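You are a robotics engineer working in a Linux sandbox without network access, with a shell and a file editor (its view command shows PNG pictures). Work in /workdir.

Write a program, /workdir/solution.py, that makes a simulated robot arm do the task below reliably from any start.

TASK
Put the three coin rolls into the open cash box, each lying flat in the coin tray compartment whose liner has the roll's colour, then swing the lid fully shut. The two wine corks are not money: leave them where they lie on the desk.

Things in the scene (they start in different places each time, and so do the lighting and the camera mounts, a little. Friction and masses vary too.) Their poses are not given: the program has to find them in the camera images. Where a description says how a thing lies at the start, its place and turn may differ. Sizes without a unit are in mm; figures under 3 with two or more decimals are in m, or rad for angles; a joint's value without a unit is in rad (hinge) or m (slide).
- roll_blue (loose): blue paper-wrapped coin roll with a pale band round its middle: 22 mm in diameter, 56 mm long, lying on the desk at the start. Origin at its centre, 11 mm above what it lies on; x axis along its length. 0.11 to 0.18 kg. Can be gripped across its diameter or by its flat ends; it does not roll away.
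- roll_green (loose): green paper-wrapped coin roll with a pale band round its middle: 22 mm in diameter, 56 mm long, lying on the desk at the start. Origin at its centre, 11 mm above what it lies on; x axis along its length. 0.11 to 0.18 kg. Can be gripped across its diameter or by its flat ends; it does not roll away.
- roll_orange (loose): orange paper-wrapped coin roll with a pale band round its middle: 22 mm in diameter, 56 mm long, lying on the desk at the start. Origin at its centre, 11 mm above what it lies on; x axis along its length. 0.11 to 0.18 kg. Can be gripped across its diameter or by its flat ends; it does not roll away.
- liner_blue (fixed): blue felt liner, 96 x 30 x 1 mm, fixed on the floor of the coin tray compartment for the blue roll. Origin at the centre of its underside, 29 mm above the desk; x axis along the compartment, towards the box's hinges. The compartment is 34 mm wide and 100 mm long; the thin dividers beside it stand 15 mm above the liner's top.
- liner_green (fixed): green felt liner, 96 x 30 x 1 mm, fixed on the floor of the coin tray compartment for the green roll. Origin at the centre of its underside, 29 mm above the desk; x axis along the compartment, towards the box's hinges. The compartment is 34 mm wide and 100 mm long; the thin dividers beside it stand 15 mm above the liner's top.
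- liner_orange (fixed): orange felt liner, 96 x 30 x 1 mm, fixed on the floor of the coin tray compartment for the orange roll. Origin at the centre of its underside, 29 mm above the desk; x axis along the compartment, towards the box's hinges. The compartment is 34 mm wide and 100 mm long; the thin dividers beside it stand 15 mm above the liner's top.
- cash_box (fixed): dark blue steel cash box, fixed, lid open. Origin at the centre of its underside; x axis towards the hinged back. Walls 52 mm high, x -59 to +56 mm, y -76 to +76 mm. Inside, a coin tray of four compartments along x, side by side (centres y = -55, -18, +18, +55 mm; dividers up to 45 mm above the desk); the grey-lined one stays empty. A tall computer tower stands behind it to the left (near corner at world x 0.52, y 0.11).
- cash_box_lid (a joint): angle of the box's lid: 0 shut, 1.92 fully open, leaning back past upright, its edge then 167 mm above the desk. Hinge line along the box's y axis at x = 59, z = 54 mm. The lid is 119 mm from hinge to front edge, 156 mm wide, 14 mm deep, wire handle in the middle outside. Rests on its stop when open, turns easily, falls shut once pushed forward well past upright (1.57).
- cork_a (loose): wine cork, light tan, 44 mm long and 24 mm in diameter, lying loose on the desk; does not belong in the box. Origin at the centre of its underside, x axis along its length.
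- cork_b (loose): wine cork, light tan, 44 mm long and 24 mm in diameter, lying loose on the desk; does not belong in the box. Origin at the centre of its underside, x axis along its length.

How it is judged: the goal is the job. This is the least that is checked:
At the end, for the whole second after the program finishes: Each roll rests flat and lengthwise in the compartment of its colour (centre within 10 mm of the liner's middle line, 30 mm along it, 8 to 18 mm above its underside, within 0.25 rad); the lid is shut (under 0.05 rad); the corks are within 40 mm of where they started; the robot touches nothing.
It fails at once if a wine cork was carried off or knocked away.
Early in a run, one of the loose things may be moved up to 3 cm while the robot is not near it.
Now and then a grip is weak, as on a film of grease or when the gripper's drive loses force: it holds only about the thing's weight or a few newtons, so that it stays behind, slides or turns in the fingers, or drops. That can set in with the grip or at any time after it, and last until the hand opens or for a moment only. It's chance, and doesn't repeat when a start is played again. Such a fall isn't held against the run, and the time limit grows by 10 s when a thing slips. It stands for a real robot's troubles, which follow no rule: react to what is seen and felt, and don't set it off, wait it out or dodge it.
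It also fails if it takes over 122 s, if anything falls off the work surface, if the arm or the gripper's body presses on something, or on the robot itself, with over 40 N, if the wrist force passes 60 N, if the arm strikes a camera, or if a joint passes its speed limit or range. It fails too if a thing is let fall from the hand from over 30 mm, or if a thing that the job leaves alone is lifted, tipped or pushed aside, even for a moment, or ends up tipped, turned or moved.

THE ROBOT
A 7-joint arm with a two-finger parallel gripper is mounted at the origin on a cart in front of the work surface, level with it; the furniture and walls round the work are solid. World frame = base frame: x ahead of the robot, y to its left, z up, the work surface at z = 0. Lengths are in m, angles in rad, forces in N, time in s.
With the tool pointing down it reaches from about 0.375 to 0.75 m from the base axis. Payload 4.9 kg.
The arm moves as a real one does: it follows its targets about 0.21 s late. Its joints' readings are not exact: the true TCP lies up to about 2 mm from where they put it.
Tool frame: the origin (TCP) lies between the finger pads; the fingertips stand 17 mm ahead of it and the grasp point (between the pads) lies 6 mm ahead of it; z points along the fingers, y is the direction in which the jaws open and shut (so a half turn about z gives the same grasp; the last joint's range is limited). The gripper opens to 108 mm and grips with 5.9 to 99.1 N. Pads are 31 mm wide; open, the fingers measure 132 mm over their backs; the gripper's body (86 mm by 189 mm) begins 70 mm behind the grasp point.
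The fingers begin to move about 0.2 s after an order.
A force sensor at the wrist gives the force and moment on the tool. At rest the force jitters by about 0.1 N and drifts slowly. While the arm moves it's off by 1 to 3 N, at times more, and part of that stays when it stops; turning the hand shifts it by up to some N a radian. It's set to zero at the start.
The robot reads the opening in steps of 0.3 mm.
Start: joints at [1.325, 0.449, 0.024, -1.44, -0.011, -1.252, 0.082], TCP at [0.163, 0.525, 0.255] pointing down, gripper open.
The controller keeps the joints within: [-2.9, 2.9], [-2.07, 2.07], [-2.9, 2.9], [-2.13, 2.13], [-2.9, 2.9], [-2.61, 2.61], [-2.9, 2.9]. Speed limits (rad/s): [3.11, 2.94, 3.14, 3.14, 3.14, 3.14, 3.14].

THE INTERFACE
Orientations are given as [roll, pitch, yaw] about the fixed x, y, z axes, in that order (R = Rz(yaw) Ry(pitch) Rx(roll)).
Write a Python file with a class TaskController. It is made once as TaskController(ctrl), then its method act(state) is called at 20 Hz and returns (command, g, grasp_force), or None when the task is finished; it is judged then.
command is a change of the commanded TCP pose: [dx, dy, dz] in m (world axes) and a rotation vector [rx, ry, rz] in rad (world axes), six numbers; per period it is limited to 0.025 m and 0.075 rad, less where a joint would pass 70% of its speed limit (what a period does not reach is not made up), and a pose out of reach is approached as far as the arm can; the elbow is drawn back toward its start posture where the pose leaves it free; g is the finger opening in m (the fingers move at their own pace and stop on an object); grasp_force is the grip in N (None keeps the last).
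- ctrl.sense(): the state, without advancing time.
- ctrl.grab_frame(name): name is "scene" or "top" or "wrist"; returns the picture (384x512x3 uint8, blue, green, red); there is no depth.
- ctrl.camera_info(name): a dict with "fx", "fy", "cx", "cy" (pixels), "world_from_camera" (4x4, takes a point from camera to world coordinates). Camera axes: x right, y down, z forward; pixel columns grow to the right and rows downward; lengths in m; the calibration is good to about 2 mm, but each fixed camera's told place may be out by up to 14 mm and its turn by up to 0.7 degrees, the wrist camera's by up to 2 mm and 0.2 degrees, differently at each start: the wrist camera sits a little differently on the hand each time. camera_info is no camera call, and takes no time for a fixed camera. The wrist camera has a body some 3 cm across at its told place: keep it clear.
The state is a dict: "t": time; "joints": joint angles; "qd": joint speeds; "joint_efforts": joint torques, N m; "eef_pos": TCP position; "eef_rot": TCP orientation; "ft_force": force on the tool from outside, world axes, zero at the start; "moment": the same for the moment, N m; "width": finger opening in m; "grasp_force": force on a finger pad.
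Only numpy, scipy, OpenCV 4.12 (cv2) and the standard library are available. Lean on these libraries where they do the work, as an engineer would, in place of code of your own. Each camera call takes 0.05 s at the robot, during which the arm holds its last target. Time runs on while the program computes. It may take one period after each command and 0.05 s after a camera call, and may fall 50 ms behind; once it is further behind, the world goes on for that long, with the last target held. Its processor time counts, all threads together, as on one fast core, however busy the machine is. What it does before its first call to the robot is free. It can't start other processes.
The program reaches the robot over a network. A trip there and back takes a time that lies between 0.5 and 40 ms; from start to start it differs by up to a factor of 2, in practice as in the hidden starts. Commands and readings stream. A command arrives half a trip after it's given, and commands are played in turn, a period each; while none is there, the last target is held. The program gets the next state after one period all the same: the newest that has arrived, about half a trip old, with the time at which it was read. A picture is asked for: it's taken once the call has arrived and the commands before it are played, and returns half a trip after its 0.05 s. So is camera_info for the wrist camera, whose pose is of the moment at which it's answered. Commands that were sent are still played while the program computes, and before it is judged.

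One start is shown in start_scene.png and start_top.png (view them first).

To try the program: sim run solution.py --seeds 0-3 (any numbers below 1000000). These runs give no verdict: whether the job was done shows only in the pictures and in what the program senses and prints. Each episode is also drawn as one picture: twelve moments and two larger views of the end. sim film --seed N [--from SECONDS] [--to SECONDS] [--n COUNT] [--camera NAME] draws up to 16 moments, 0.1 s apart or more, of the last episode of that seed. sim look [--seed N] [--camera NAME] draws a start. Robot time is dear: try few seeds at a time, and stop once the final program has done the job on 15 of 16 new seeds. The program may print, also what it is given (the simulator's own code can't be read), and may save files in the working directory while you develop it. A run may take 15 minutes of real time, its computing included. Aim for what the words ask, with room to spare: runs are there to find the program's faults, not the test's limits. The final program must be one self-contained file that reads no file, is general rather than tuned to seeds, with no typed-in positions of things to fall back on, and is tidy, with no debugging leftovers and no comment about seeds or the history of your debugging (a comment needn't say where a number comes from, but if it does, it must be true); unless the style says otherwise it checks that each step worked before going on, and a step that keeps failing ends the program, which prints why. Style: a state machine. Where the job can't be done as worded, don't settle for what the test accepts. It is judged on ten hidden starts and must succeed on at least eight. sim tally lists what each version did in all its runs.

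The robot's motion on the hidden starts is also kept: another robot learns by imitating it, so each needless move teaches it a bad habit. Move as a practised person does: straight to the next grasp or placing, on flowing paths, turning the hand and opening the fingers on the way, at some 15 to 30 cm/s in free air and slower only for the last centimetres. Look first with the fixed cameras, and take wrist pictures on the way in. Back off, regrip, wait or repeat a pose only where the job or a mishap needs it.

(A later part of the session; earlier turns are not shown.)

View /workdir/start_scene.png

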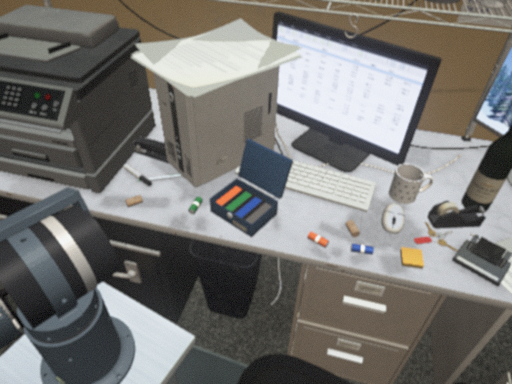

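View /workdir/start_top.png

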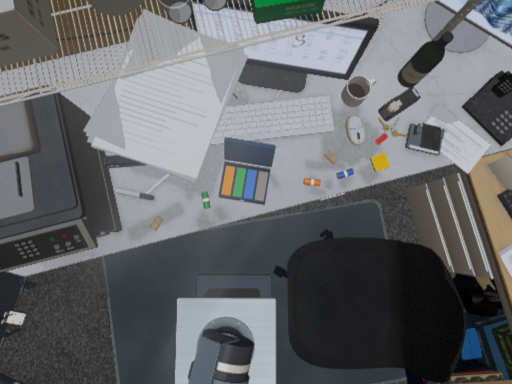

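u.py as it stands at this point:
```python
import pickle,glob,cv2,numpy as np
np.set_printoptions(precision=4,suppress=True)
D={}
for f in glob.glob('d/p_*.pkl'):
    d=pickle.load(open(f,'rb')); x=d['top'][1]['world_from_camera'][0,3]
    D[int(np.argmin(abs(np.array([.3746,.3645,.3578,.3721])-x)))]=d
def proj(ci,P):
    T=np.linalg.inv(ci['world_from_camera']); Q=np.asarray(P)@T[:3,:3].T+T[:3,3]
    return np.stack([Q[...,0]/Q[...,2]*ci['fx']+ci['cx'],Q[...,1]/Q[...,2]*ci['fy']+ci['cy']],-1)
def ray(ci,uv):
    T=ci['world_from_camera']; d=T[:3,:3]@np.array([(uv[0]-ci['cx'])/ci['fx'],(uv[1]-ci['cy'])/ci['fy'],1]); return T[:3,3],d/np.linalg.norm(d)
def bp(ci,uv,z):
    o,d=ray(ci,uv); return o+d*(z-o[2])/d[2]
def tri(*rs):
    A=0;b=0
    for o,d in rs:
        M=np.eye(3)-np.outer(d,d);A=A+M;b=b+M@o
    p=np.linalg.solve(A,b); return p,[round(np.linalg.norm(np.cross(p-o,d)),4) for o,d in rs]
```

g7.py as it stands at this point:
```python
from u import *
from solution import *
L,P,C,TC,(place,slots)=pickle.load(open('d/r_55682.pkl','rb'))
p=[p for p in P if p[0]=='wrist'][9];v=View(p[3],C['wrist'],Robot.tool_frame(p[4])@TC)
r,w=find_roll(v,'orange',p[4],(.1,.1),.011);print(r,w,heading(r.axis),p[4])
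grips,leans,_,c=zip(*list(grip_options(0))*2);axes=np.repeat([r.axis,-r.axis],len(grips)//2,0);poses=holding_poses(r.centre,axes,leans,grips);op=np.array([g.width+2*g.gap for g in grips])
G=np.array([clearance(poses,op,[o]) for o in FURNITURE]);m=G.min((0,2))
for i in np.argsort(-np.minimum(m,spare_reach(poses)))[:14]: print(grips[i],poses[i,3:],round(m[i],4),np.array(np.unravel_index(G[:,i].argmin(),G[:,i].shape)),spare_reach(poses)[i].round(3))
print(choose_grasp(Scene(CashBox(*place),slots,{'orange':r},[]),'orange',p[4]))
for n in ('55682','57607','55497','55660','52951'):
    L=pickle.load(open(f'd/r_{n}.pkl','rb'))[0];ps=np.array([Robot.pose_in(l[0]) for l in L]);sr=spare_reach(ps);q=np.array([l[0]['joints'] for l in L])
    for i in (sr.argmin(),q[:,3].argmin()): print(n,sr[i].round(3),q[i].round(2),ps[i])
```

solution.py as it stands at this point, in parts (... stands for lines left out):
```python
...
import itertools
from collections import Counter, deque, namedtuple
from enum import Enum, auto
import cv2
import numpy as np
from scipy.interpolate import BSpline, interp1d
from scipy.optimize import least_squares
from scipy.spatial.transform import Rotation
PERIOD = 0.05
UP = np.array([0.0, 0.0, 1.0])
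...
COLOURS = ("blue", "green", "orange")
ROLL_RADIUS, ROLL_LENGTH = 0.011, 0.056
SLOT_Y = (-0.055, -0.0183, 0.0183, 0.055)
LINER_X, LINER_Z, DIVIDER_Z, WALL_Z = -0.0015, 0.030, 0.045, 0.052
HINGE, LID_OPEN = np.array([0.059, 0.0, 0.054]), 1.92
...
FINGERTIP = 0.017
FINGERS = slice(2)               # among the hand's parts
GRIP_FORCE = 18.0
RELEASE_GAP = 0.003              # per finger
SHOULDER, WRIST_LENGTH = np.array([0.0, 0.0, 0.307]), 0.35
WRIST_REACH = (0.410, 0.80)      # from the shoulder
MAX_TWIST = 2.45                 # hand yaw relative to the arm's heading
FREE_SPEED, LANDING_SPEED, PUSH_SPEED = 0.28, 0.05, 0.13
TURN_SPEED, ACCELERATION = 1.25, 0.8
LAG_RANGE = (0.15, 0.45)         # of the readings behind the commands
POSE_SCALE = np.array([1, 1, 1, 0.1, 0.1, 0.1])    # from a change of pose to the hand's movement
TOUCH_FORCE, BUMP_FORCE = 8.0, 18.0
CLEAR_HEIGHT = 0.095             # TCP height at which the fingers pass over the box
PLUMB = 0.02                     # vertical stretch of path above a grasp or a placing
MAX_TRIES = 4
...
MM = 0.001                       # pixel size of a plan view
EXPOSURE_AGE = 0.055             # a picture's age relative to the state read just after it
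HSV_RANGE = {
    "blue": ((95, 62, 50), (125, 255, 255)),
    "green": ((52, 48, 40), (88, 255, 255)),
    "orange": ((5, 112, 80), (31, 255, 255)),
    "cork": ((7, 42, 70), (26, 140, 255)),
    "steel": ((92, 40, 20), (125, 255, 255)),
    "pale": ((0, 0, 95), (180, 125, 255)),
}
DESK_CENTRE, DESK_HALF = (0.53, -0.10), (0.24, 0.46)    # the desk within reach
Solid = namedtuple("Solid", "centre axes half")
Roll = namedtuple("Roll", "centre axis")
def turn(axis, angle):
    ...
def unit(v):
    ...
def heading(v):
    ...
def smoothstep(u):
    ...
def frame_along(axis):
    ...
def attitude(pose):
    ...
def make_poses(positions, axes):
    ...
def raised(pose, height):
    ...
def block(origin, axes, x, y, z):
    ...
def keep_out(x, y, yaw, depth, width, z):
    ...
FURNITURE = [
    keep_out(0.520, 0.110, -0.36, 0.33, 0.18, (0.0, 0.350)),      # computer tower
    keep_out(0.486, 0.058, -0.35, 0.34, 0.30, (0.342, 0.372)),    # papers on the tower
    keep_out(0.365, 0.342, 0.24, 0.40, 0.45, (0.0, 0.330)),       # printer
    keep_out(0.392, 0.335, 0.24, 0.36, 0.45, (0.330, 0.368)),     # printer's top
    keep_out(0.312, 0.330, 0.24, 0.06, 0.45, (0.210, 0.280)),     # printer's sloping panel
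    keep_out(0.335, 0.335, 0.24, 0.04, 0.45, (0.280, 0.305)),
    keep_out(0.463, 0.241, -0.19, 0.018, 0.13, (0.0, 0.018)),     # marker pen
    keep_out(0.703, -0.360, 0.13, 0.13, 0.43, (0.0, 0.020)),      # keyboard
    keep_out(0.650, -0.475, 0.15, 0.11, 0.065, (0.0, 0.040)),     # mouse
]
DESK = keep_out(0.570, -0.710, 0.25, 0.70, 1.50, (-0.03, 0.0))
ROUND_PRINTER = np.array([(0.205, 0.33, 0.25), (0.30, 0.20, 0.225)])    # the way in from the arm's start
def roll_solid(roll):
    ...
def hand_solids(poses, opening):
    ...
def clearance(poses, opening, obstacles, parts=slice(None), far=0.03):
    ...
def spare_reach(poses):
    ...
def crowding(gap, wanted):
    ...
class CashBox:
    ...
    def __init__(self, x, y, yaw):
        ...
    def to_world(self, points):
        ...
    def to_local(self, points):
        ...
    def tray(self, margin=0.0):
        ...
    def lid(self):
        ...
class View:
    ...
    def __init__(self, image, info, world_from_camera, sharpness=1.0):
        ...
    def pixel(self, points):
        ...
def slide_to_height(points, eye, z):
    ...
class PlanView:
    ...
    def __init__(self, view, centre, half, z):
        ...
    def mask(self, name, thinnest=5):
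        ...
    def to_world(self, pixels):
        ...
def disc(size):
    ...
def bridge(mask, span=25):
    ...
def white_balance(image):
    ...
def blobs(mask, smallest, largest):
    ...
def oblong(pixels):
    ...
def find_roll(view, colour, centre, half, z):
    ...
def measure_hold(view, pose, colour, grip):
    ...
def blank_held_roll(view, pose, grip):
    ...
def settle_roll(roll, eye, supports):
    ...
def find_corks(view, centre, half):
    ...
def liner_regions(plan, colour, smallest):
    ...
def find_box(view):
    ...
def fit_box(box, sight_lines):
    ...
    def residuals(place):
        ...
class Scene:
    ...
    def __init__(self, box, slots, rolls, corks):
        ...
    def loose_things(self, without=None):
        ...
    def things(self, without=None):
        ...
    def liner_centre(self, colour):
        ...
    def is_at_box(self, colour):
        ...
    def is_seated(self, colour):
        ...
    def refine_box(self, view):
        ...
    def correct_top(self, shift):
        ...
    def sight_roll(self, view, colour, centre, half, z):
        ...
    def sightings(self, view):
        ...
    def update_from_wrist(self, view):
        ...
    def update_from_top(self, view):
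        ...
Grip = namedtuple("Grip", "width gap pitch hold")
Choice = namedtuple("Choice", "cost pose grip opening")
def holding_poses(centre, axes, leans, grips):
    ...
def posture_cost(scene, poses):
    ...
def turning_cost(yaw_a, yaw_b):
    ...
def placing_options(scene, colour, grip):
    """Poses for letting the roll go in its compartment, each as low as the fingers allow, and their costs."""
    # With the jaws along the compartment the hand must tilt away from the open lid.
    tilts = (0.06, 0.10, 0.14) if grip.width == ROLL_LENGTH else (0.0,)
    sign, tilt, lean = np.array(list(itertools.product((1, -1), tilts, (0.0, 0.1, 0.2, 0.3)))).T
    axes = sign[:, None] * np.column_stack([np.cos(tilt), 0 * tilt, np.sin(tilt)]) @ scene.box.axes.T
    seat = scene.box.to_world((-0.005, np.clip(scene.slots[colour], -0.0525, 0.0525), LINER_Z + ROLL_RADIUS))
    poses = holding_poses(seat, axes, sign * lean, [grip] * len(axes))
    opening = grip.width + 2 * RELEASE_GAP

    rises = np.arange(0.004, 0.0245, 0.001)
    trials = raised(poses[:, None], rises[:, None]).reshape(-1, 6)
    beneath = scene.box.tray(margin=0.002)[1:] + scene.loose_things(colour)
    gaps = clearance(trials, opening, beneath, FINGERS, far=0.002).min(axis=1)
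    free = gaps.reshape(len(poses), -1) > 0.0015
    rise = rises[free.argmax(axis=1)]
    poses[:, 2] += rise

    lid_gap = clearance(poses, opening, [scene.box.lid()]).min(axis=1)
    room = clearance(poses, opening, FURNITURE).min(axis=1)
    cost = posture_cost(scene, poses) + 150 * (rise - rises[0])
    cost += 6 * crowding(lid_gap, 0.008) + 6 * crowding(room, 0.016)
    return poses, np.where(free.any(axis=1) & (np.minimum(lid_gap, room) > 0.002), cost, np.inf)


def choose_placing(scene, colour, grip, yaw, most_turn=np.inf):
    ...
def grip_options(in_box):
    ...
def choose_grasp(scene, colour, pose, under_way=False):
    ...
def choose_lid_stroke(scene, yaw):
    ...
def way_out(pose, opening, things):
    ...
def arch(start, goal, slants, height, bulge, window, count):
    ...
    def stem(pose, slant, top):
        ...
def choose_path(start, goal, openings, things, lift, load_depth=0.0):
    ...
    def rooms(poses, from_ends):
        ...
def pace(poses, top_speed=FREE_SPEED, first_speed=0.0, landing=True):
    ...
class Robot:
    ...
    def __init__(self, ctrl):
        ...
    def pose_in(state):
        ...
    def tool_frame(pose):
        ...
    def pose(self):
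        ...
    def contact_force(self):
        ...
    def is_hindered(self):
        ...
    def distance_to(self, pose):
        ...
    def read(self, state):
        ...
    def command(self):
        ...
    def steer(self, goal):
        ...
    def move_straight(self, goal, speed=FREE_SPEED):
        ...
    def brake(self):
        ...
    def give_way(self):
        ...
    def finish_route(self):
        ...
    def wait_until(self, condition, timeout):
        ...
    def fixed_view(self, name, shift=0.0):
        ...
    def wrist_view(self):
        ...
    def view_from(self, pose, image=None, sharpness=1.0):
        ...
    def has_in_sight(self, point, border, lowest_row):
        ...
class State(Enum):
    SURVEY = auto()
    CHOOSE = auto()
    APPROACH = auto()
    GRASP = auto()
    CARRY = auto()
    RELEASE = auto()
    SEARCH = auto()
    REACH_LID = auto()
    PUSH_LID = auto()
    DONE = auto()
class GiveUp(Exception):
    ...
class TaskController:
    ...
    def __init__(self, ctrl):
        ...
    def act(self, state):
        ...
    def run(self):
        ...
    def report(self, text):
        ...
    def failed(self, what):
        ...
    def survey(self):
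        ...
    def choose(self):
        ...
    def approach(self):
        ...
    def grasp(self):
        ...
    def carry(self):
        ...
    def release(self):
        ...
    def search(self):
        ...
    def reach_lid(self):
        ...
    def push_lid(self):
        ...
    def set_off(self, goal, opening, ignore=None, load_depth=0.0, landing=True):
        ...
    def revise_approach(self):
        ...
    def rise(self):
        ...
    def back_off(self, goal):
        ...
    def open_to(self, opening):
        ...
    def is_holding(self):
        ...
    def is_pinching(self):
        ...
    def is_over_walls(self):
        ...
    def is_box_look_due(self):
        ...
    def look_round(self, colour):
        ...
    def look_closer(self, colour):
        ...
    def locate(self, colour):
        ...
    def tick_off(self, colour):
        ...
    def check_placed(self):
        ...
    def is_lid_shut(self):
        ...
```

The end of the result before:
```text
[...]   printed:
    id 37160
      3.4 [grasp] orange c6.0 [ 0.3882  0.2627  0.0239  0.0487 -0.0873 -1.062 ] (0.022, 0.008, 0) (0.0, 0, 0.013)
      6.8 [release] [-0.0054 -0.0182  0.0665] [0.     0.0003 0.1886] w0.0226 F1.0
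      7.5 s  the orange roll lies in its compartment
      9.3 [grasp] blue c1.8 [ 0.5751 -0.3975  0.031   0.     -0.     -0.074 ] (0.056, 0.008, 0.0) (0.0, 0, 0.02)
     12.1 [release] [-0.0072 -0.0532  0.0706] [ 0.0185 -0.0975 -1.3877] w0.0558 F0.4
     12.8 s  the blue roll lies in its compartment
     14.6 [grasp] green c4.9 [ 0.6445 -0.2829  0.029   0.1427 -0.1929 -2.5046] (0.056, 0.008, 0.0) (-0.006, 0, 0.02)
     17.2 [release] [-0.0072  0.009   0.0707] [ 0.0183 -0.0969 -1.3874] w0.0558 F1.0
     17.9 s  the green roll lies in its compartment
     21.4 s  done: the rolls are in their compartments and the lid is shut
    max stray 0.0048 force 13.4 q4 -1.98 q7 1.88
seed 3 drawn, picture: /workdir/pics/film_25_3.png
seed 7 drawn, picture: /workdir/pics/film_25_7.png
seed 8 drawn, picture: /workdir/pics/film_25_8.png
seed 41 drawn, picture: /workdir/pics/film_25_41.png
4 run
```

```bash
cd /workdir; sed -i 's/-0.0525, 0.0525)/-0.052, 0.052)/' solution.py; python3 - <<'E'
from u import *
im=np.full((800,1600,3),255,'u1')
for k,n in enumerate(('80663','55682','57607','37160')):
    L=pickle.load(open(f'd/r_{n}.pkl','rb'))[0];t=np.array([l[0]['t'] for l in L]);p=np.array([l[0]['eef_pos'] for l in L]);v=np.linalg.norm(np.diff(p,axis=0),axis=1)/np.maximum(np.diff(t),.01)
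    for y,c in((v,(255,0,0)),(p[1:,2],(0,0,255)),(v*0+.15,(200,200,200)),(v*0,(0,0,0))):cv2.polylines(im,[np.c_[t[1:]*64,200*k+190-y*550].astype('i4')],False,c)
cv2.imwrite('a.png',im)
E
sed -n '1,/^class Robot/p' solution.py | sed -n '1,70p;380,760p'; awk 'length>120' solution.py
```

View /workdir/a.png

```text
"""Sort three coin rolls into the cash box by colour, then swing its lid shut.

The top camera gives the layout and the wrist camera refines it on the way in.
Grips and paths are picked by testing a box model of the hand against the scene.
A roll is taken by its flat ends where there is room, since the fingers then let
it down deepest into its compartment, and across its diameter otherwise.

Units are m, rad, N and s. A hand pose is [x, y, z, lean_x, lean_y, yaw]: the tool
points down, is turned by yaw, then leaned by a horizontal rotation vector.
"""
import itertools
from collections import Counter, deque, namedtuple
from enum import Enum, auto

import cv2
import numpy as np
from scipy.interpolate import BSpline, interp1d
from scipy.optimize import least_squares
from scipy.spatial.transform import Rotation

PERIOD = 0.05
UP = np.array([0.0, 0.0, 1.0])

# Rolls and cash box.
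COLOURS = ("blue", "green", "orange")
ROLL_RADIUS, ROLL_LENGTH = 0.011, 0.056
SLOT_Y = (-0.055, -0.0183, 0.0183, 0.055)
LINER_X, LINER_Z, DIVIDER_Z, WALL_Z = -0.0015, 0.030, 0.045, 0.052
HINGE, LID_OPEN = np.array([0.059, 0.0, 0.054]), 1.92

# Hand and motion.
FINGERTIP = 0.017
FINGERS = slice(2)               # among the hand's parts
GRIP_FORCE = 18.0
RELEASE_GAP = 0.003              # per finger
SHOULDER, WRIST_LENGTH = np.array([0.0, 0.0, 0.307]), 0.35
WRIST_REACH = (0.410, 0.80)      # from the shoulder
MAX_TWIST = 2.45                 # hand yaw relative to the arm's heading
FREE_SPEED, LANDING_SPEED, PUSH_SPEED = 0.28, 0.05, 0.13
TURN_SPEED, ACCELERATION = 1.25, 0.8
LAG_RANGE = (0.15, 0.45)         # of the readings behind the commands
POSE_SCALE = np.array([1, 1, 1, 0.1, 0.1, 0.1])    # from a change of pose to the hand's movement
TOUCH_FORCE, BUMP_FORCE = 8.0, 18.0
CLEAR_HEIGHT = 0.095             # TCP height at which the fingers pass over the box
PLUMB = 0.02                     # vertical stretch of path above a grasp or a placing
MAX_TRIES = 4

# Vision.
MM = 0.001                       # pixel size of a plan view
EXPOSURE_AGE = 0.055             # a picture's age relative to the state read just after it
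HSV_RANGE = {
    "blue": ((95, 62, 50), (125, 255, 255)),
    "green": ((52, 48, 40), (88, 255, 255)),
    "orange": ((5, 112, 80), (31, 255, 255)),
    "cork": ((7, 42, 70), (26, 140, 255)),
    "steel": ((92, 40, 20), (125, 255, 255)),
    "pale": ((0, 0, 95), (180, 125, 255)),
}
DESK_CENTRE, DESK_HALF = (0.53, -0.10), (0.24, 0.46)    # the desk within reach


# ---------------------------------------------------------------- geometry

Solid = namedtuple("Solid", "centre axes half")
Roll = namedtuple("Roll", "centre axis")


def turn(axis, angle):
    return Rotation.from_euler(axis, angle).as_matrix()



def find_corks(view, centre, half):
    plan = PlanView(view, centre, half, 0.012)
    for blob in blobs(plan.mask("cork", 9), 700, 1600):
        middle, along, length, width = oblong(blob)
        if 38 < length < 58 and 18 < width < 33:
            yield Solid(plan.to_world(middle), turn("z", heading(along)), np.array([0.024, 0.014, 0.013]))


def liner_regions(plan, colour, smallest):
    """Regions of a liner's colour, less the darker pixels, which may be the box's blue steel."""
    mask, value = plan.mask(colour), plan.hsv[..., 2]
    if mask.any():
        mask[value < 0.72 * np.percentile(value[mask > 0], 95)] = 0
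    return list(blobs(cv2.morphologyEx(mask, cv2.MORPH_OPEN, disc(9)), smallest, 3800))


def find_box(view):
    """The box and each colour's compartment (its y in the box), or None."""
    plan = PlanView(view, DESK_CENTRE, DESK_HALF, LINER_Z)
    centres, directions = [], []
    for colour in COLOURS:
        shapes = [s for s in map(oblong, liner_regions(plan, colour, 1700)) if 80 < s[2] < 112 and s[3] < 38]
        if len(shapes) != 1:
            return None
        centres.append(plan.to_world(shapes[0][0]))
        directions.append(shapes[0][1])
    yaw = heading(sum(d * np.sign(d @ directions[0]) for d in directions))

    # Three liners can fit the four compartments in several ways; the dark lid and front tell which.
    fits = []
    for angle, slots in itertools.product((yaw, yaw + np.pi), itertools.permutations(SLOT_Y, 3)):
        origins = centres - np.array([(LINER_X, y, LINER_Z) for y in slots]) @ turn("z", angle).T
        if np.ptp(origins, axis=0).max() < 0.012:
            box = CashBox(*origins.mean(axis=0)[:2], angle)
            lid = box.lid()
            grid = np.array(list(itertools.product((-0.5, 0, 0.5), np.linspace(-0.9, 0.9, 10), (0,))))
            front = box.to_world(np.linspace((-0.056, -0.07, DIVIDER_Z), (-0.056, 0.07, DIVIDER_Z), 30))
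            spots = view.pixel(np.vstack([lid.centre + (grid * lid.half) @ lid.axes.T, front])).astype(np.float32)
            brightness = cv2.remap(view.image, spots[None], None, cv2.INTER_LINEAR).mean()
            fits.append((brightness, box, dict(zip(COLOURS, slots))))
    return min(fits, key=lambda f: f[0])[1:] if fits else None


def fit_box(box, sight_lines):
    """Move the box so that every line of sight to a liner hits it, clear of dividers and walls.

    Each row of `sight_lines` is: point (3), eye (3), compartment y, weight.
    """
    points, eyes, slot, weight = np.split(sight_lines, [3, 6, 7], axis=1)
    middle = np.column_stack([np.full(len(slot), LINER_X), slot])
    gates = [(slide_to_height(points, eyes, z), centre, half) for z, centre, half in (
        (LINER_Z, middle, (0.047, 0.014)),
        (DIVIDER_Z, middle, (0.054, 0.0165)),
        (WALL_Z, (LINER_X, 0.0), (0.053, 0.0715)))]

    def residuals(place):
        trial = CashBox(*place)
        outside = [np.abs(trial.to_local(p)[:, :2] - centre) - half for p, centre, half in gates]
        misses = weight * np.maximum(0.0, np.max(outside, axis=0))
        return np.append(misses, (place - box.place) * [0.05, 0.05, 0.03]) / MM

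    return CashBox(*least_squares(residuals, box.place, loss="soft_l1", x_scale=[1, 1, 15],
                                  ftol=1e-4, max_nfev=25).x)


class Scene:
    """What is known of the box, the rolls and the corks."""

    def __init__(self, box, slots, rolls, corks):
        self.box, self.slots, self.rolls, self.corks = box, slots, rolls, corks
        self.top_error = np.zeros(3)     # shift that makes the top camera agree with the wrist camera
        self.seen_close = set()          # roll colours and cork indices measured by the wrist camera
        self.seen_from_top = {key: thing.centre for key, thing in [*rolls.items(), *enumerate(corks)]}
        self.in_last_top_view = set()
        self.dead_ends = []              # goal poses that the hand could not get to
        self.box_sights = deque(maxlen=5)
        self.box_known = False           # whether the wrist camera has seen a whole liner
        self.placings = {}               # placing options by colour and kind of grip, for ranking grasps

    def loose_things(self, without=None):
        return self.corks + [roll_solid(roll) for colour, roll in self.rolls.items() if colour != without]

    def things(self, without=None):
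        return self.box.tray() + [self.box.lid()] + self.loose_things(without)

    def liner_centre(self, colour):
        return self.box.to_world((LINER_X, self.slots[colour], LINER_Z))

    def is_at_box(self, colour):
        roll = self.rolls.get(colour)
        return roll is not None and (np.abs(self.box.to_local(roll.centre)[:2]) < (0.075, 0.09)).all()

    def is_seated(self, colour):
        roll = self.rolls[colour]
        offset = np.abs((roll.centre - self.liner_centre(colour)) @ self.box.axes)
        return (offset < (0.027, 0.010, 0.016)).all() and abs(roll.axis @ self.box.axes[:, 0]) > np.cos(0.3)

    def refine_box(self, view):
        """Fit the box to the empty liners in a wrist picture."""
        rows = []
        for colour in (c for c in COLOURS if not self.is_at_box(c)):
            centre = self.liner_centre(colour)
            plan = PlanView(view, centre, (0.08, 0.06), LINER_Z)
            for region in liner_regions(plan, colour, 750):
                if np.linalg.norm(plan.to_world(region.mean(axis=0)) - centre) < 0.045:
                    hull = plan.to_world(cv2.convexHull(region.astype(np.int32))[:, 0])
                    rows += [(*point, *view.eye, self.slots[colour], view.sharpness) for point in hull]
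                    self.box_known |= len(region) > 2300
        if not rows:
            return
        self.box_sights.append(np.array(rows))
        box = fit_box(self.box, np.vstack(self.box_sights))
        self.correct_top(box.origin - self.box.origin)
        self.box = box

    def correct_top(self, shift):
        """Shift the loose things that only the top camera has measured."""
        self.top_error += shift
        for things, keys in ((self.rolls, list(self.rolls)), (self.corks, range(len(self.corks)))):
            for key in set(keys) - self.seen_close:
                things[key] = things[key]._replace(centre=things[key].centre + shift)

    def sight_roll(self, view, colour, centre, half, z):
        roll, whole = find_roll(view, colour, centre, half, z)
        if roll is not None:
            roll = settle_roll(roll, view.eye, self.box.tray() + self.loose_things(colour))
        return roll, whole

    def sightings(self, view):
        """The things on the desk that a picture shows whole: (their collection, key, what is seen)."""
        for colour in (c for c in self.rolls if not self.is_at_box(c)):
            roll, whole = self.sight_roll(view, colour, self.rolls[colour].centre, (0.09, 0.09), ROLL_RADIUS)
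            if whole:
                yield self.rolls, colour, roll
        for i, cork in enumerate(self.corks):
            for seen in find_corks(view, cork.centre, (0.08, 0.08)):
                if i == np.argmin([np.linalg.norm(seen.centre - c.centre) for c in self.corks]):
                    yield self.corks, i, seen

    def update_from_wrist(self, view):
        """Measure the things in sight. Until the box is seen, they also tell the top camera's error."""
        errors = []
        for things, key, seen in self.sightings(view):
            things[key] = seen
            self.seen_close.add(key)
            if key in self.in_last_top_view:
                errors.append(seen.centre - self.seen_from_top[key])
        if errors and not self.box_known and np.ptp(errors, axis=0).max() < 0.008:
            shift = (np.mean(errors, axis=0) - self.top_error) * [1, 1, 0]
            self.correct_top(shift)
            self.box = CashBox(*(self.box.place + shift))

    def update_from_top(self, view):
        """Notice things that have moved since the top camera last saw them."""
        self.in_last_top_view = set()
        for things, key, seen in self.sightings(view):
            self.in_last_top_view.add(key)
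            if np.linalg.norm(seen.centre - self.seen_from_top[key]) > 0.005:
                self.seen_from_top[key] = seen.centre
                things[key] = seen._replace(centre=seen.centre + self.top_error)
                self.seen_close.discard(key)


# ---------------------------------------------------------------- planning

# width: of the roll between the pads. gap: room beside each pad on the way down.
# pitch: the roll's turn about the jaw axis. hold: the roll's centre in the tool frame.
Grip = namedtuple("Grip", "width gap pitch hold")
Choice = namedtuple("Choice", "cost pose grip opening")


def holding_poses(centre, axes, leans, grips):
    """Hand poses holding a roll at `centre` along each of `axes`, leaned about that axis."""
    angles = [(lean, grip.pitch, np.pi / 2 * (grip.width == ROLL_LENGTH)) for lean, grip in zip(leans, grips)]
    side = unit(np.cross(axes, UP))
    tool = np.stack([axes, side, np.cross(axes, side)], axis=-1) @ turn("XYZ", angles)
    return make_poses(centre - np.einsum("nij,nj->ni", tool, [grip.hold for grip in grips]), tool)


def posture_cost(scene, poses):
    """Cost of leaning, twisting and stretching the arm, and of going where it has failed to get before."""
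    twist = np.abs(poses[:, 5] - heading(poses.T))
    spare = spare_reach(poses)
    cost = 0.1 * twist + 3 * np.linalg.norm(poses[:, 3:5], axis=1) + 4 * crowding(spare, 0.04)
    for dead_end in scene.dead_ends:
        cost += 10 * (np.linalg.norm((poses - dead_end) * POSE_SCALE, axis=1) < 0.018)
    return np.where((twist > MAX_TWIST) | (spare < 0), np.inf, cost)


def turning_cost(yaw_a, yaw_b):
    return 0.6 * np.abs(yaw_a - yaw_b)


def placing_options(scene, colour, grip):
    """Poses for letting the roll go in its compartment, each as low as the fingers allow, and their costs."""
    # With the jaws along the compartment the hand must tilt away from the open lid.
    tilts = (0.06, 0.10, 0.14) if grip.width == ROLL_LENGTH else (0.0,)
    sign, tilt, lean = np.array(list(itertools.product((1, -1), tilts, (0.0, 0.1, 0.2, 0.3)))).T
    axes = sign[:, None] * np.column_stack([np.cos(tilt), 0 * tilt, np.sin(tilt)]) @ scene.box.axes.T
    seat = scene.box.to_world((-0.005, np.clip(scene.slots[colour], -0.052, 0.052), LINER_Z + ROLL_RADIUS))
    poses = holding_poses(seat, axes, sign * lean, [grip] * len(axes))
    opening = grip.width + 2 * RELEASE_GAP

    rises = np.arange(0.004, 0.0245, 0.001)
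    trials = raised(poses[:, None], rises[:, None]).reshape(-1, 6)
    beneath = scene.box.tray(margin=0.002)[1:] + scene.loose_things(colour)
    gaps = clearance(trials, opening, beneath, FINGERS, far=0.002).min(axis=1)
    free = gaps.reshape(len(poses), -1) > 0.0015
    rise = rises[free.argmax(axis=1)]
    poses[:, 2] += rise

    lid_gap = clearance(poses, opening, [scene.box.lid()]).min(axis=1)
    room = clearance(poses, opening, FURNITURE).min(axis=1)
    cost = posture_cost(scene, poses) + 150 * (rise - rises[0])
    cost += 6 * crowding(lid_gap, 0.008) + 6 * crowding(room, 0.016)
    return poses, np.where(free.any(axis=1) & (np.minimum(lid_gap, room) > 0.002), cost, np.inf)


def choose_placing(scene, colour, grip, yaw, most_turn=np.inf):
    poses, cost = placing_options(scene, colour, grip)
    cost = np.where(np.abs(poses[:, 5] - yaw) < most_turn, cost + turning_cost(poses[:, 5], yaw), np.inf)
    if not scene.box_known and scene.slots[colour] == SLOT_Y[-1]:
        cost += 0.6 * (attitude(poses).apply((1, 0, 0)) @ scene.box.axes[:, 1] > 0.5)    # camera facing away
    return poses[cost.argmin()] if np.isfinite(cost.min()) else None


def grip_options(in_box):
    """Ways to take a roll: (grip, lean about its axis, misfit, cost).

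    The misfit is how far the hand is turned off the roll's axis, sideways and upwards.
    It helps in tight places; the closing pads then turn the roll into line.
    """
    square = [(gap, (0.0, 0.0), cost) for gap, cost in ((0.008, 0.0), (0.005, 0.7), (0.003, 2.5))]
    skewed = [(0.011, (skew, 0.0), 1.8) for skew in (0.36, -0.36)]
    tilted = [(0.004, (0.0, tilt), 2.0) for tilt in (0.09, -0.09, 0.18, -0.18)] if in_box else []
    depths = (0.020, 0.023) if in_box else (0.020,)
    for side in (0, 1, -1):
        for (gap, misfit, cost), depth, lean in itertools.product(square + tilted, depths, np.arange(-3, 4) * 0.12):
            if depth + abs(misfit[1]) * ROLL_LENGTH / 2 < FINGERTIP + ROLL_RADIUS - 0.0025:
                grip = Grip(ROLL_LENGTH, gap, 0.0, (0.006 * side, 0, depth))
                yield grip, lean, misfit, cost + 1.5 * abs(side) + (depth > depths[0])
        for (gap, misfit, cost), pitch, lean in itertools.product(square + skewed, (0, 0.12, 0.24), (0, 0.1, -0.1)):
            grip = Grip(2 * ROLL_RADIUS, gap, pitch, (0.014 * side, 0, 0.013 + (0.005 + 0.014 * side) * pitch))
            yield grip, lean, misfit, cost + 1.5 * abs(side) + 2.0


def choose_grasp(scene, colour, pose, under_way=False):
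    """The cheapest grasp from `pose`, counting the placing that must follow, or None if there is no room.

    With `under_way`, `pose` is the grasp already being approached, which is kept if it can be.
    """
    roll = scene.rolls[colour]
    x, y, z = scene.box.to_local(roll.centre)
    if scene.is_at_box(colour) and LINER_Z < z < DIVIDER_Z and abs(roll.axis[2]) < 0.1:
        # On a compartment's floor the fingers only fit along its middle.
        roll = Roll(scene.box.to_world((x, min(SLOT_Y, key=lambda slot: abs(slot - y)), z)), scene.box.axes[:, 0])
    grips, leans, misfits, cost = zip(*list(grip_options(scene.is_at_box(colour))) * 2)
    axes = np.repeat([roll.axis, -roll.axis], len(grips) // 2, axis=0)
    axes = unit(axes + np.array(misfits) @ frame_along(roll.axis)[:, 1:].T)
    poses = holding_poses(roll.centre, axes, leans, grips)
    openings = np.array([grip.width + 2 * grip.gap for grip in grips])
    gaps = clearance(poses, openings, FURNITURE + scene.things(colour), far=0.022)
    fingers, body = gaps[:, :2].min(axis=1), gaps[:, 2:].min(axis=1)
    cost = cost + posture_cost(scene, poses) + turning_cost(poses[:, 5], pose[5])
    if under_way:
        cost += 5 * np.minimum(np.linalg.norm((poses - pose)[:, 3:], axis=1), 0.8)
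    cost += 8 * crowding(fingers, 0.012) + 8 * crowding(body, 0.022)
    # Until the wrist camera has seen the roll, an overlap may be only the top camera's error.
    doubt = 0.0 if colour in scene.seen_close else 0.012
    above_desk = clearance(poses, openings, [DESK], FINGERS, far=0.004).min(axis=1)
    cost[(fingers + doubt < -0.001) | (body + doubt < 0.002) | (above_desk < 0.003)] = np.inf
    best = None
    for i in np.argsort(cost):
        if cost[i] >= (best.cost if best else np.inf):
            break
        key = colour, grips[i]._replace(gap=0)
        if key not in scene.placings:
            scene.placings[key] = placing_options(scene, colour, grips[i])
        ends, end_cost = scene.placings[key]
        total = cost[i] + np.min(end_cost + turning_cost(ends[:, 5], poses[i, 5]))
        if total < (best.cost if best else np.inf):
            best = Choice(total, poses[i], grips[i], openings[i])
    return best


def choose_lid_stroke(scene, yaw):
    """Start and end pose of the stroke in which the shut fingers tip the lid over from behind."""
    box = scene.box
    quarter, lean, y = np.array(list(itertools.product(range(4), (0, 0.15, 0.3, 0.45), (-0.035, -0.052)))).T
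    tool = box.axes @ turn("XZX", np.column_stack([lean, quarter * np.pi / 2, np.full(len(y), np.pi)]))
    stroke = []
    for x, z in ((0.140, 0.195), (0.140, 0.148), (0.080, 0.146), (0.020, 0.144)):
        tips = box.to_world(np.column_stack([np.full(len(y), x), y, np.full(len(y), z)]))
        stroke.append(make_poses(tips - FINGERTIP * tool[:, :, 2], tool))
    room = np.min([clearance(poses, 0.0, FURNITURE).min(axis=1) for poses in stroke], axis=0)
    start, end = stroke[1], stroke[-1]
    best = np.argmin(posture_cost(scene, start) + turning_cost(start[:, 5], yaw) + 10 * crowding(room, 0.025))
    return start[best], end[best]


def way_out(pose, opening, things):
    """The steepest roomy direction between a tight pose and free air, per unit of height."""
    slants = np.array([(0, 0, 1)] + [(s * np.cos(a), s * np.sin(a), 1)
                                     for s in (0.3, 0.7) for a in np.arange(8) * np.pi / 4])
    poses = np.tile(pose, (len(slants), 4, 1))
    poses[..., :3] += PLUMB * UP + slants[:, None] * np.linspace(0.025, 0.10, 4)[:, None]
    poses = poses.reshape(-1, 6)
    gap = np.minimum(clearance(poses, opening, FURNITURE + things).min(axis=1), spare_reach(poses))
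    cost = crowding(gap, 0.025).reshape(len(slants), -1).sum(axis=1) + 0.3 * np.hypot(*slants.T[:2])
    return slants[cost.argmin()]


def arch(start, goal, slants, height, bulge, window, count):
    """Poses on a curve that rises, crosses at `height` and comes down on `goal`.

    `slants` are the ways out of its two ends, None for a start in free air. The curve
    bows sideways by `bulge`, and the hand turns during the `window` share of the way.
    """
    def stem(pose, slant, top):
        foot = pose[:3] + PLUMB * UP
        return [pose[:3], foot, foot + slant * max(top - foot[2], 0.015)]

    lead = [start[:3]] if slants[0] is None else stem(start, slants[0], min(height, 0.11))
    if heading(start) > heading(ROUND_PRINTER[0]):
        lead += list(ROUND_PRINTER)
    tail = stem(goal, slants[1], height)[::-1]
    across = np.linspace(lead[-1], tail[0], 5)[1:-1]
    across[:, :2] += np.outer((0.8, 1, 0.8), bulge)
    across[:, 2] += np.array([0.05, 0.3, 0.25]) * max(0.0, height - lead[-1][2])
    points = [*lead, *across, *tail]
    knots = np.r_[0, 0, np.linspace(0, 1, len(points) - 1), 1, 1]
    curve = BSpline(knots, points, 2)(np.linspace(0, 1, 6 * count))
    travelled = np.r_[0, np.cumsum(np.linalg.norm(np.diff(curve, axis=0), axis=1))]
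    s = np.linspace(0, travelled[-1], count)
    first = 0.0 if slants[0] is None else 0.025
    share = (s - first) / max(travelled[-1] - 0.035 - first, 0.01)
    share = np.clip((share - window[0]) / (window[1] - window[0]), 0, 1)
    turned = (share + smoothstep(share))[:, None] / 2
    return np.hstack([interp1d(travelled, curve, axis=0)(s), start[3:] + turned * (goal - start)[3:]])


def choose_path(start, goal, openings, things, lift, load_depth=0.0):
    """The most direct arch with room round the hand and its load, or None if all of them collide."""
    slants = way_out(start, openings[0], things) if lift else None, way_out(goal, openings[1], things)
    heights = (0.102, 0.135, 0.18, 0.215, 0.24)
    if not lift and np.linalg.norm((goal - start)[:2]) < 0.06:
        heights = (min(start[2] - 0.005, heights[0]),) + heights
    bulges = ((0, 0), (0.03, 0), (-0.03, 0), (-0.07, 0), (0, -0.04), (-0.04, -0.04), (-0.04, -0.09))
    windows = ((0, 1), (0, 0.6), (0.4, 1), (0.25, 0.75))
    shapes = sorted((8 * height + 8 * np.hypot(*bulge) - np.ptp(window), height, bulge, window)
                    for height, bulge, window in itertools.product(heights, bulges, windows) if height > goal[2])
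    opening = np.interp(np.arange(36), (6, 18), openings)

    def rooms(poses, from_ends):
        """Each kind of room along a path, with the cost of lacking it."""
        yield spare_reach(poses), 50
        yield clearance(poses, opening, FURNITURE, far=0.02).min(axis=1), 130
        yield clearance(poses, opening, things, far=0.02).min(axis=1), 130
        if load_depth:
            load = clearance(raised(poses, -load_depth), opening / 2, things, FINGERS, far=0.02)
            yield np.where(from_ends.min(axis=0) > 0.012, load.min(axis=1), 0.02), 60
            from_edge = (poses[:, :3] - DESK.centre) @ DESK.axes[:, 0] + DESK.half[0]
            yield np.maximum(0.008, 0.01 + from_edge / 6), 100       # a load is safest well over the desk

    best_cost, best = np.inf, None
    for cost, *shape in shapes:
        if cost >= best_cost - 0.2:      # not worth searching on
            break
        poses = arch(start, goal, slants, *shape, len(opening))
        from_ends = np.linalg.norm(poses[:, :2] - poses[[0, -1], None, :2], axis=-1)
        for room, weight in rooms(poses, from_ends):
            # The two ends are as tight as the job makes them; more room is wanted further from them.
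            wanted = np.minimum(0.02, (room[[0, -1], None] + 0.2 * from_ends).min(axis=0))
            squeeze = np.max(np.minimum(0.007, wanted - 0.002) - room)
            cost += weight * (max(0.0, np.max(wanted - room) - 0.004) + 8 * max(0.0, squeeze))
            if room.min() < min(0.001, wanted.min() - 0.002):
                cost = np.inf
            if cost >= best_cost:
                break
```

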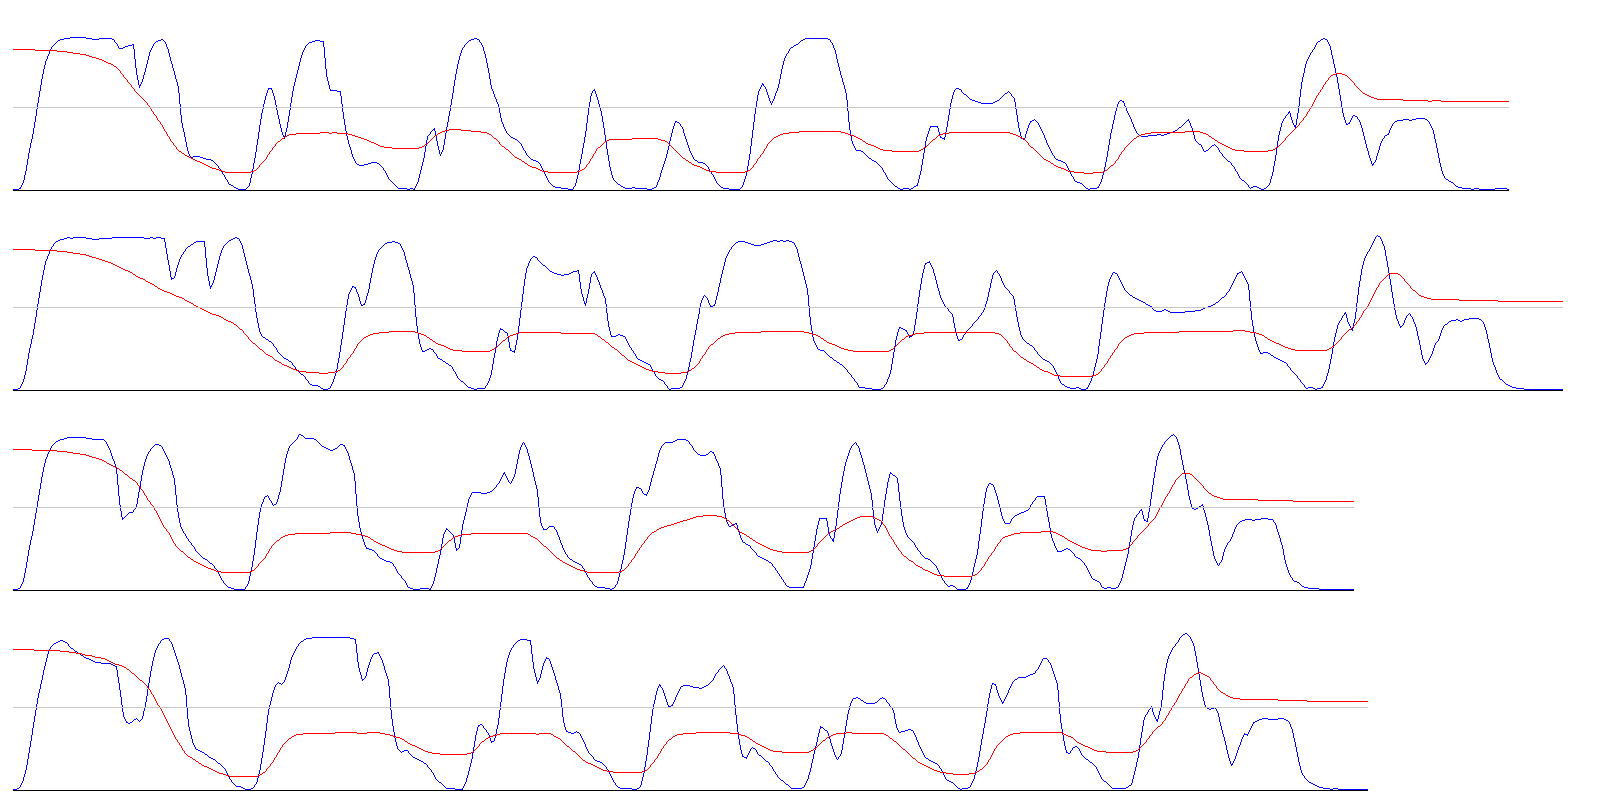

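```bash
cd /workdir; sed -i 's/gaps\[:, :2\].min/gaps[:, FINGERS].min/; s/gaps\[:, 2:\].min/gaps[:, FINGERS.stop:].min/' solution.py; sim run solution.py --seeds 100-103 | tee d/f1.txt; if [ $(grep -c 'done:' d/f1.txt) = 4 ]; then sim run solution.py --seeds 104-107 | tee d/f2.txt; fi
```

```text
seed 100: ran (25.45 s, 0.09 s of it while the program computed)
  peaks (forces smoothed over 0.04 s; joint_speed as a share of its limit): {'wrist_N': 8.63, 'joint_speed': 0.32}
  printed:
      8.6 s  the green roll lies in its compartment
     13.7 s  the blue roll lies in its compartment
     20.1 s  the orange roll lies in its compartment
     24.1 s  done: the rolls are in their compartments and the lid is shut
seed 101: ran (23.45 s, 0.12 s of it while the program computed)
  peaks (forces smoothed over 0.04 s; joint_speed as a share of its limit): {'wrist_N': 5.86, 'joint_speed': 0.44}
  printed:
      7.2 s  the orange roll lies in its compartment
     12.8 s  the blue roll lies in its compartment
     18.4 s  the green roll lies in its compartment
     22.1 s  done: the rolls are in their compartments and the lid is shut
seed 102: ran (24.92 s, 0.12 s of it while the program computed)
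  peaks (forces smoothed over 0.04 s; joint_speed as a share of its limit): {'wrist_N': 6.54, 'joint_speed': 0.41}
  printed:
      8.0 s  the green roll lies in its compartment
     14.4 s  the orange roll lies in its compartment
     20.0 s  the blue roll lies in its compartment
     23.6 s  done: the rolls are in their compartments and the lid is shut
seed 103: ran (22.44 s, 0.11 s of it while the program computed)
  peaks (forces smoothed over 0.04 s; joint_speed as a share of its limit): {'wrist_N': 5.18, 'joint_speed': 0.42}
  printed:
      6.6 s  the orange roll lies in its compartment
     11.7 s  the blue roll lies in its compartment
     17.5 s  the green roll lies in its compartment
     21.1 s  done: the rolls are in their compartments and the lid is shut
seed 100 drawn, picture: /workdir/pics/film_29_100.png
seed 101 drawn, picture: /workdir/pics/film_29_101.png
seed 102 drawn, picture: /workdir/pics/film_29_102.png
seed 103 drawn, picture: /workdir/pics/film_29_103.png
4 run
seed 104: ran (23.41 s, 0.12 s of it while the program computed)
  peaks (forces smoothed over 0.04 s; joint_speed as a share of its limit): {'wrist_N': 7.14, 'joint_speed': 0.33}
  printed:
      6.8 s  the green roll lies in its compartment
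     12.3 s  the blue roll lies in its compartment
     18.4 s  the orange roll lies in its compartment
     22.1 s  done: the rolls are in their compartments and the lid is shut
seed 105: ran (28.24 s, 0.16 s of it while the program computed)
  peaks (forces smoothed over 0.04 s; joint_speed as a share of its limit): {'wrist_N': 8.39, 'joint_speed': 0.45}
  printed:
      5.6 s  the blue roll slipped
     10.8 s  the blue roll lies in its compartment
     16.6 s  the orange roll lies in its compartment
     23.3 s  the green roll lies in its compartment
     26.9 s  done: the rolls are in their compartments and the lid is shut
seed 106: ran (25.92 s, 0.13 s of it while the program computed)
  peaks (forces smoothed over 0.04 s; joint_speed as a share of its limit): {'wrist_N': 4.82, 'joint_speed': 0.34}
  printed:
      8.2 s  the green roll is not seen seated
      8.6 s  the green roll lies in its compartment
     14.3 s  the blue roll lies in its compartment
     20.9 s  the orange roll lies in its compartment
     24.6 s  done: the rolls are in their compartments and the lid is shut
seed 107: ran (25.49 s, 0.11 s of it while the program computed)
  peaks (forces smoothed over 0.04 s; joint_speed as a share of its limit): {'wrist_N': 3.07, 'joint_speed': 0.44}
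  printed:
      8.6 s  the orange roll lies in its compartment
     14.3 s  the green roll lies in its compartment
     20.2 s  the blue roll lies in its compartment
     24.1 s  done: the rolls are in their compartments and the lid is shut
seed 104 drawn, picture: /workdir/pics/film_33_104.png
seed 105 drawn, picture: /workdir/pics/film_33_105.png
seed 106 drawn, picture: /workdir/pics/film_33_106.png
seed 107 drawn, picture: /workdir/pics/film_33_107.png
4 run
```

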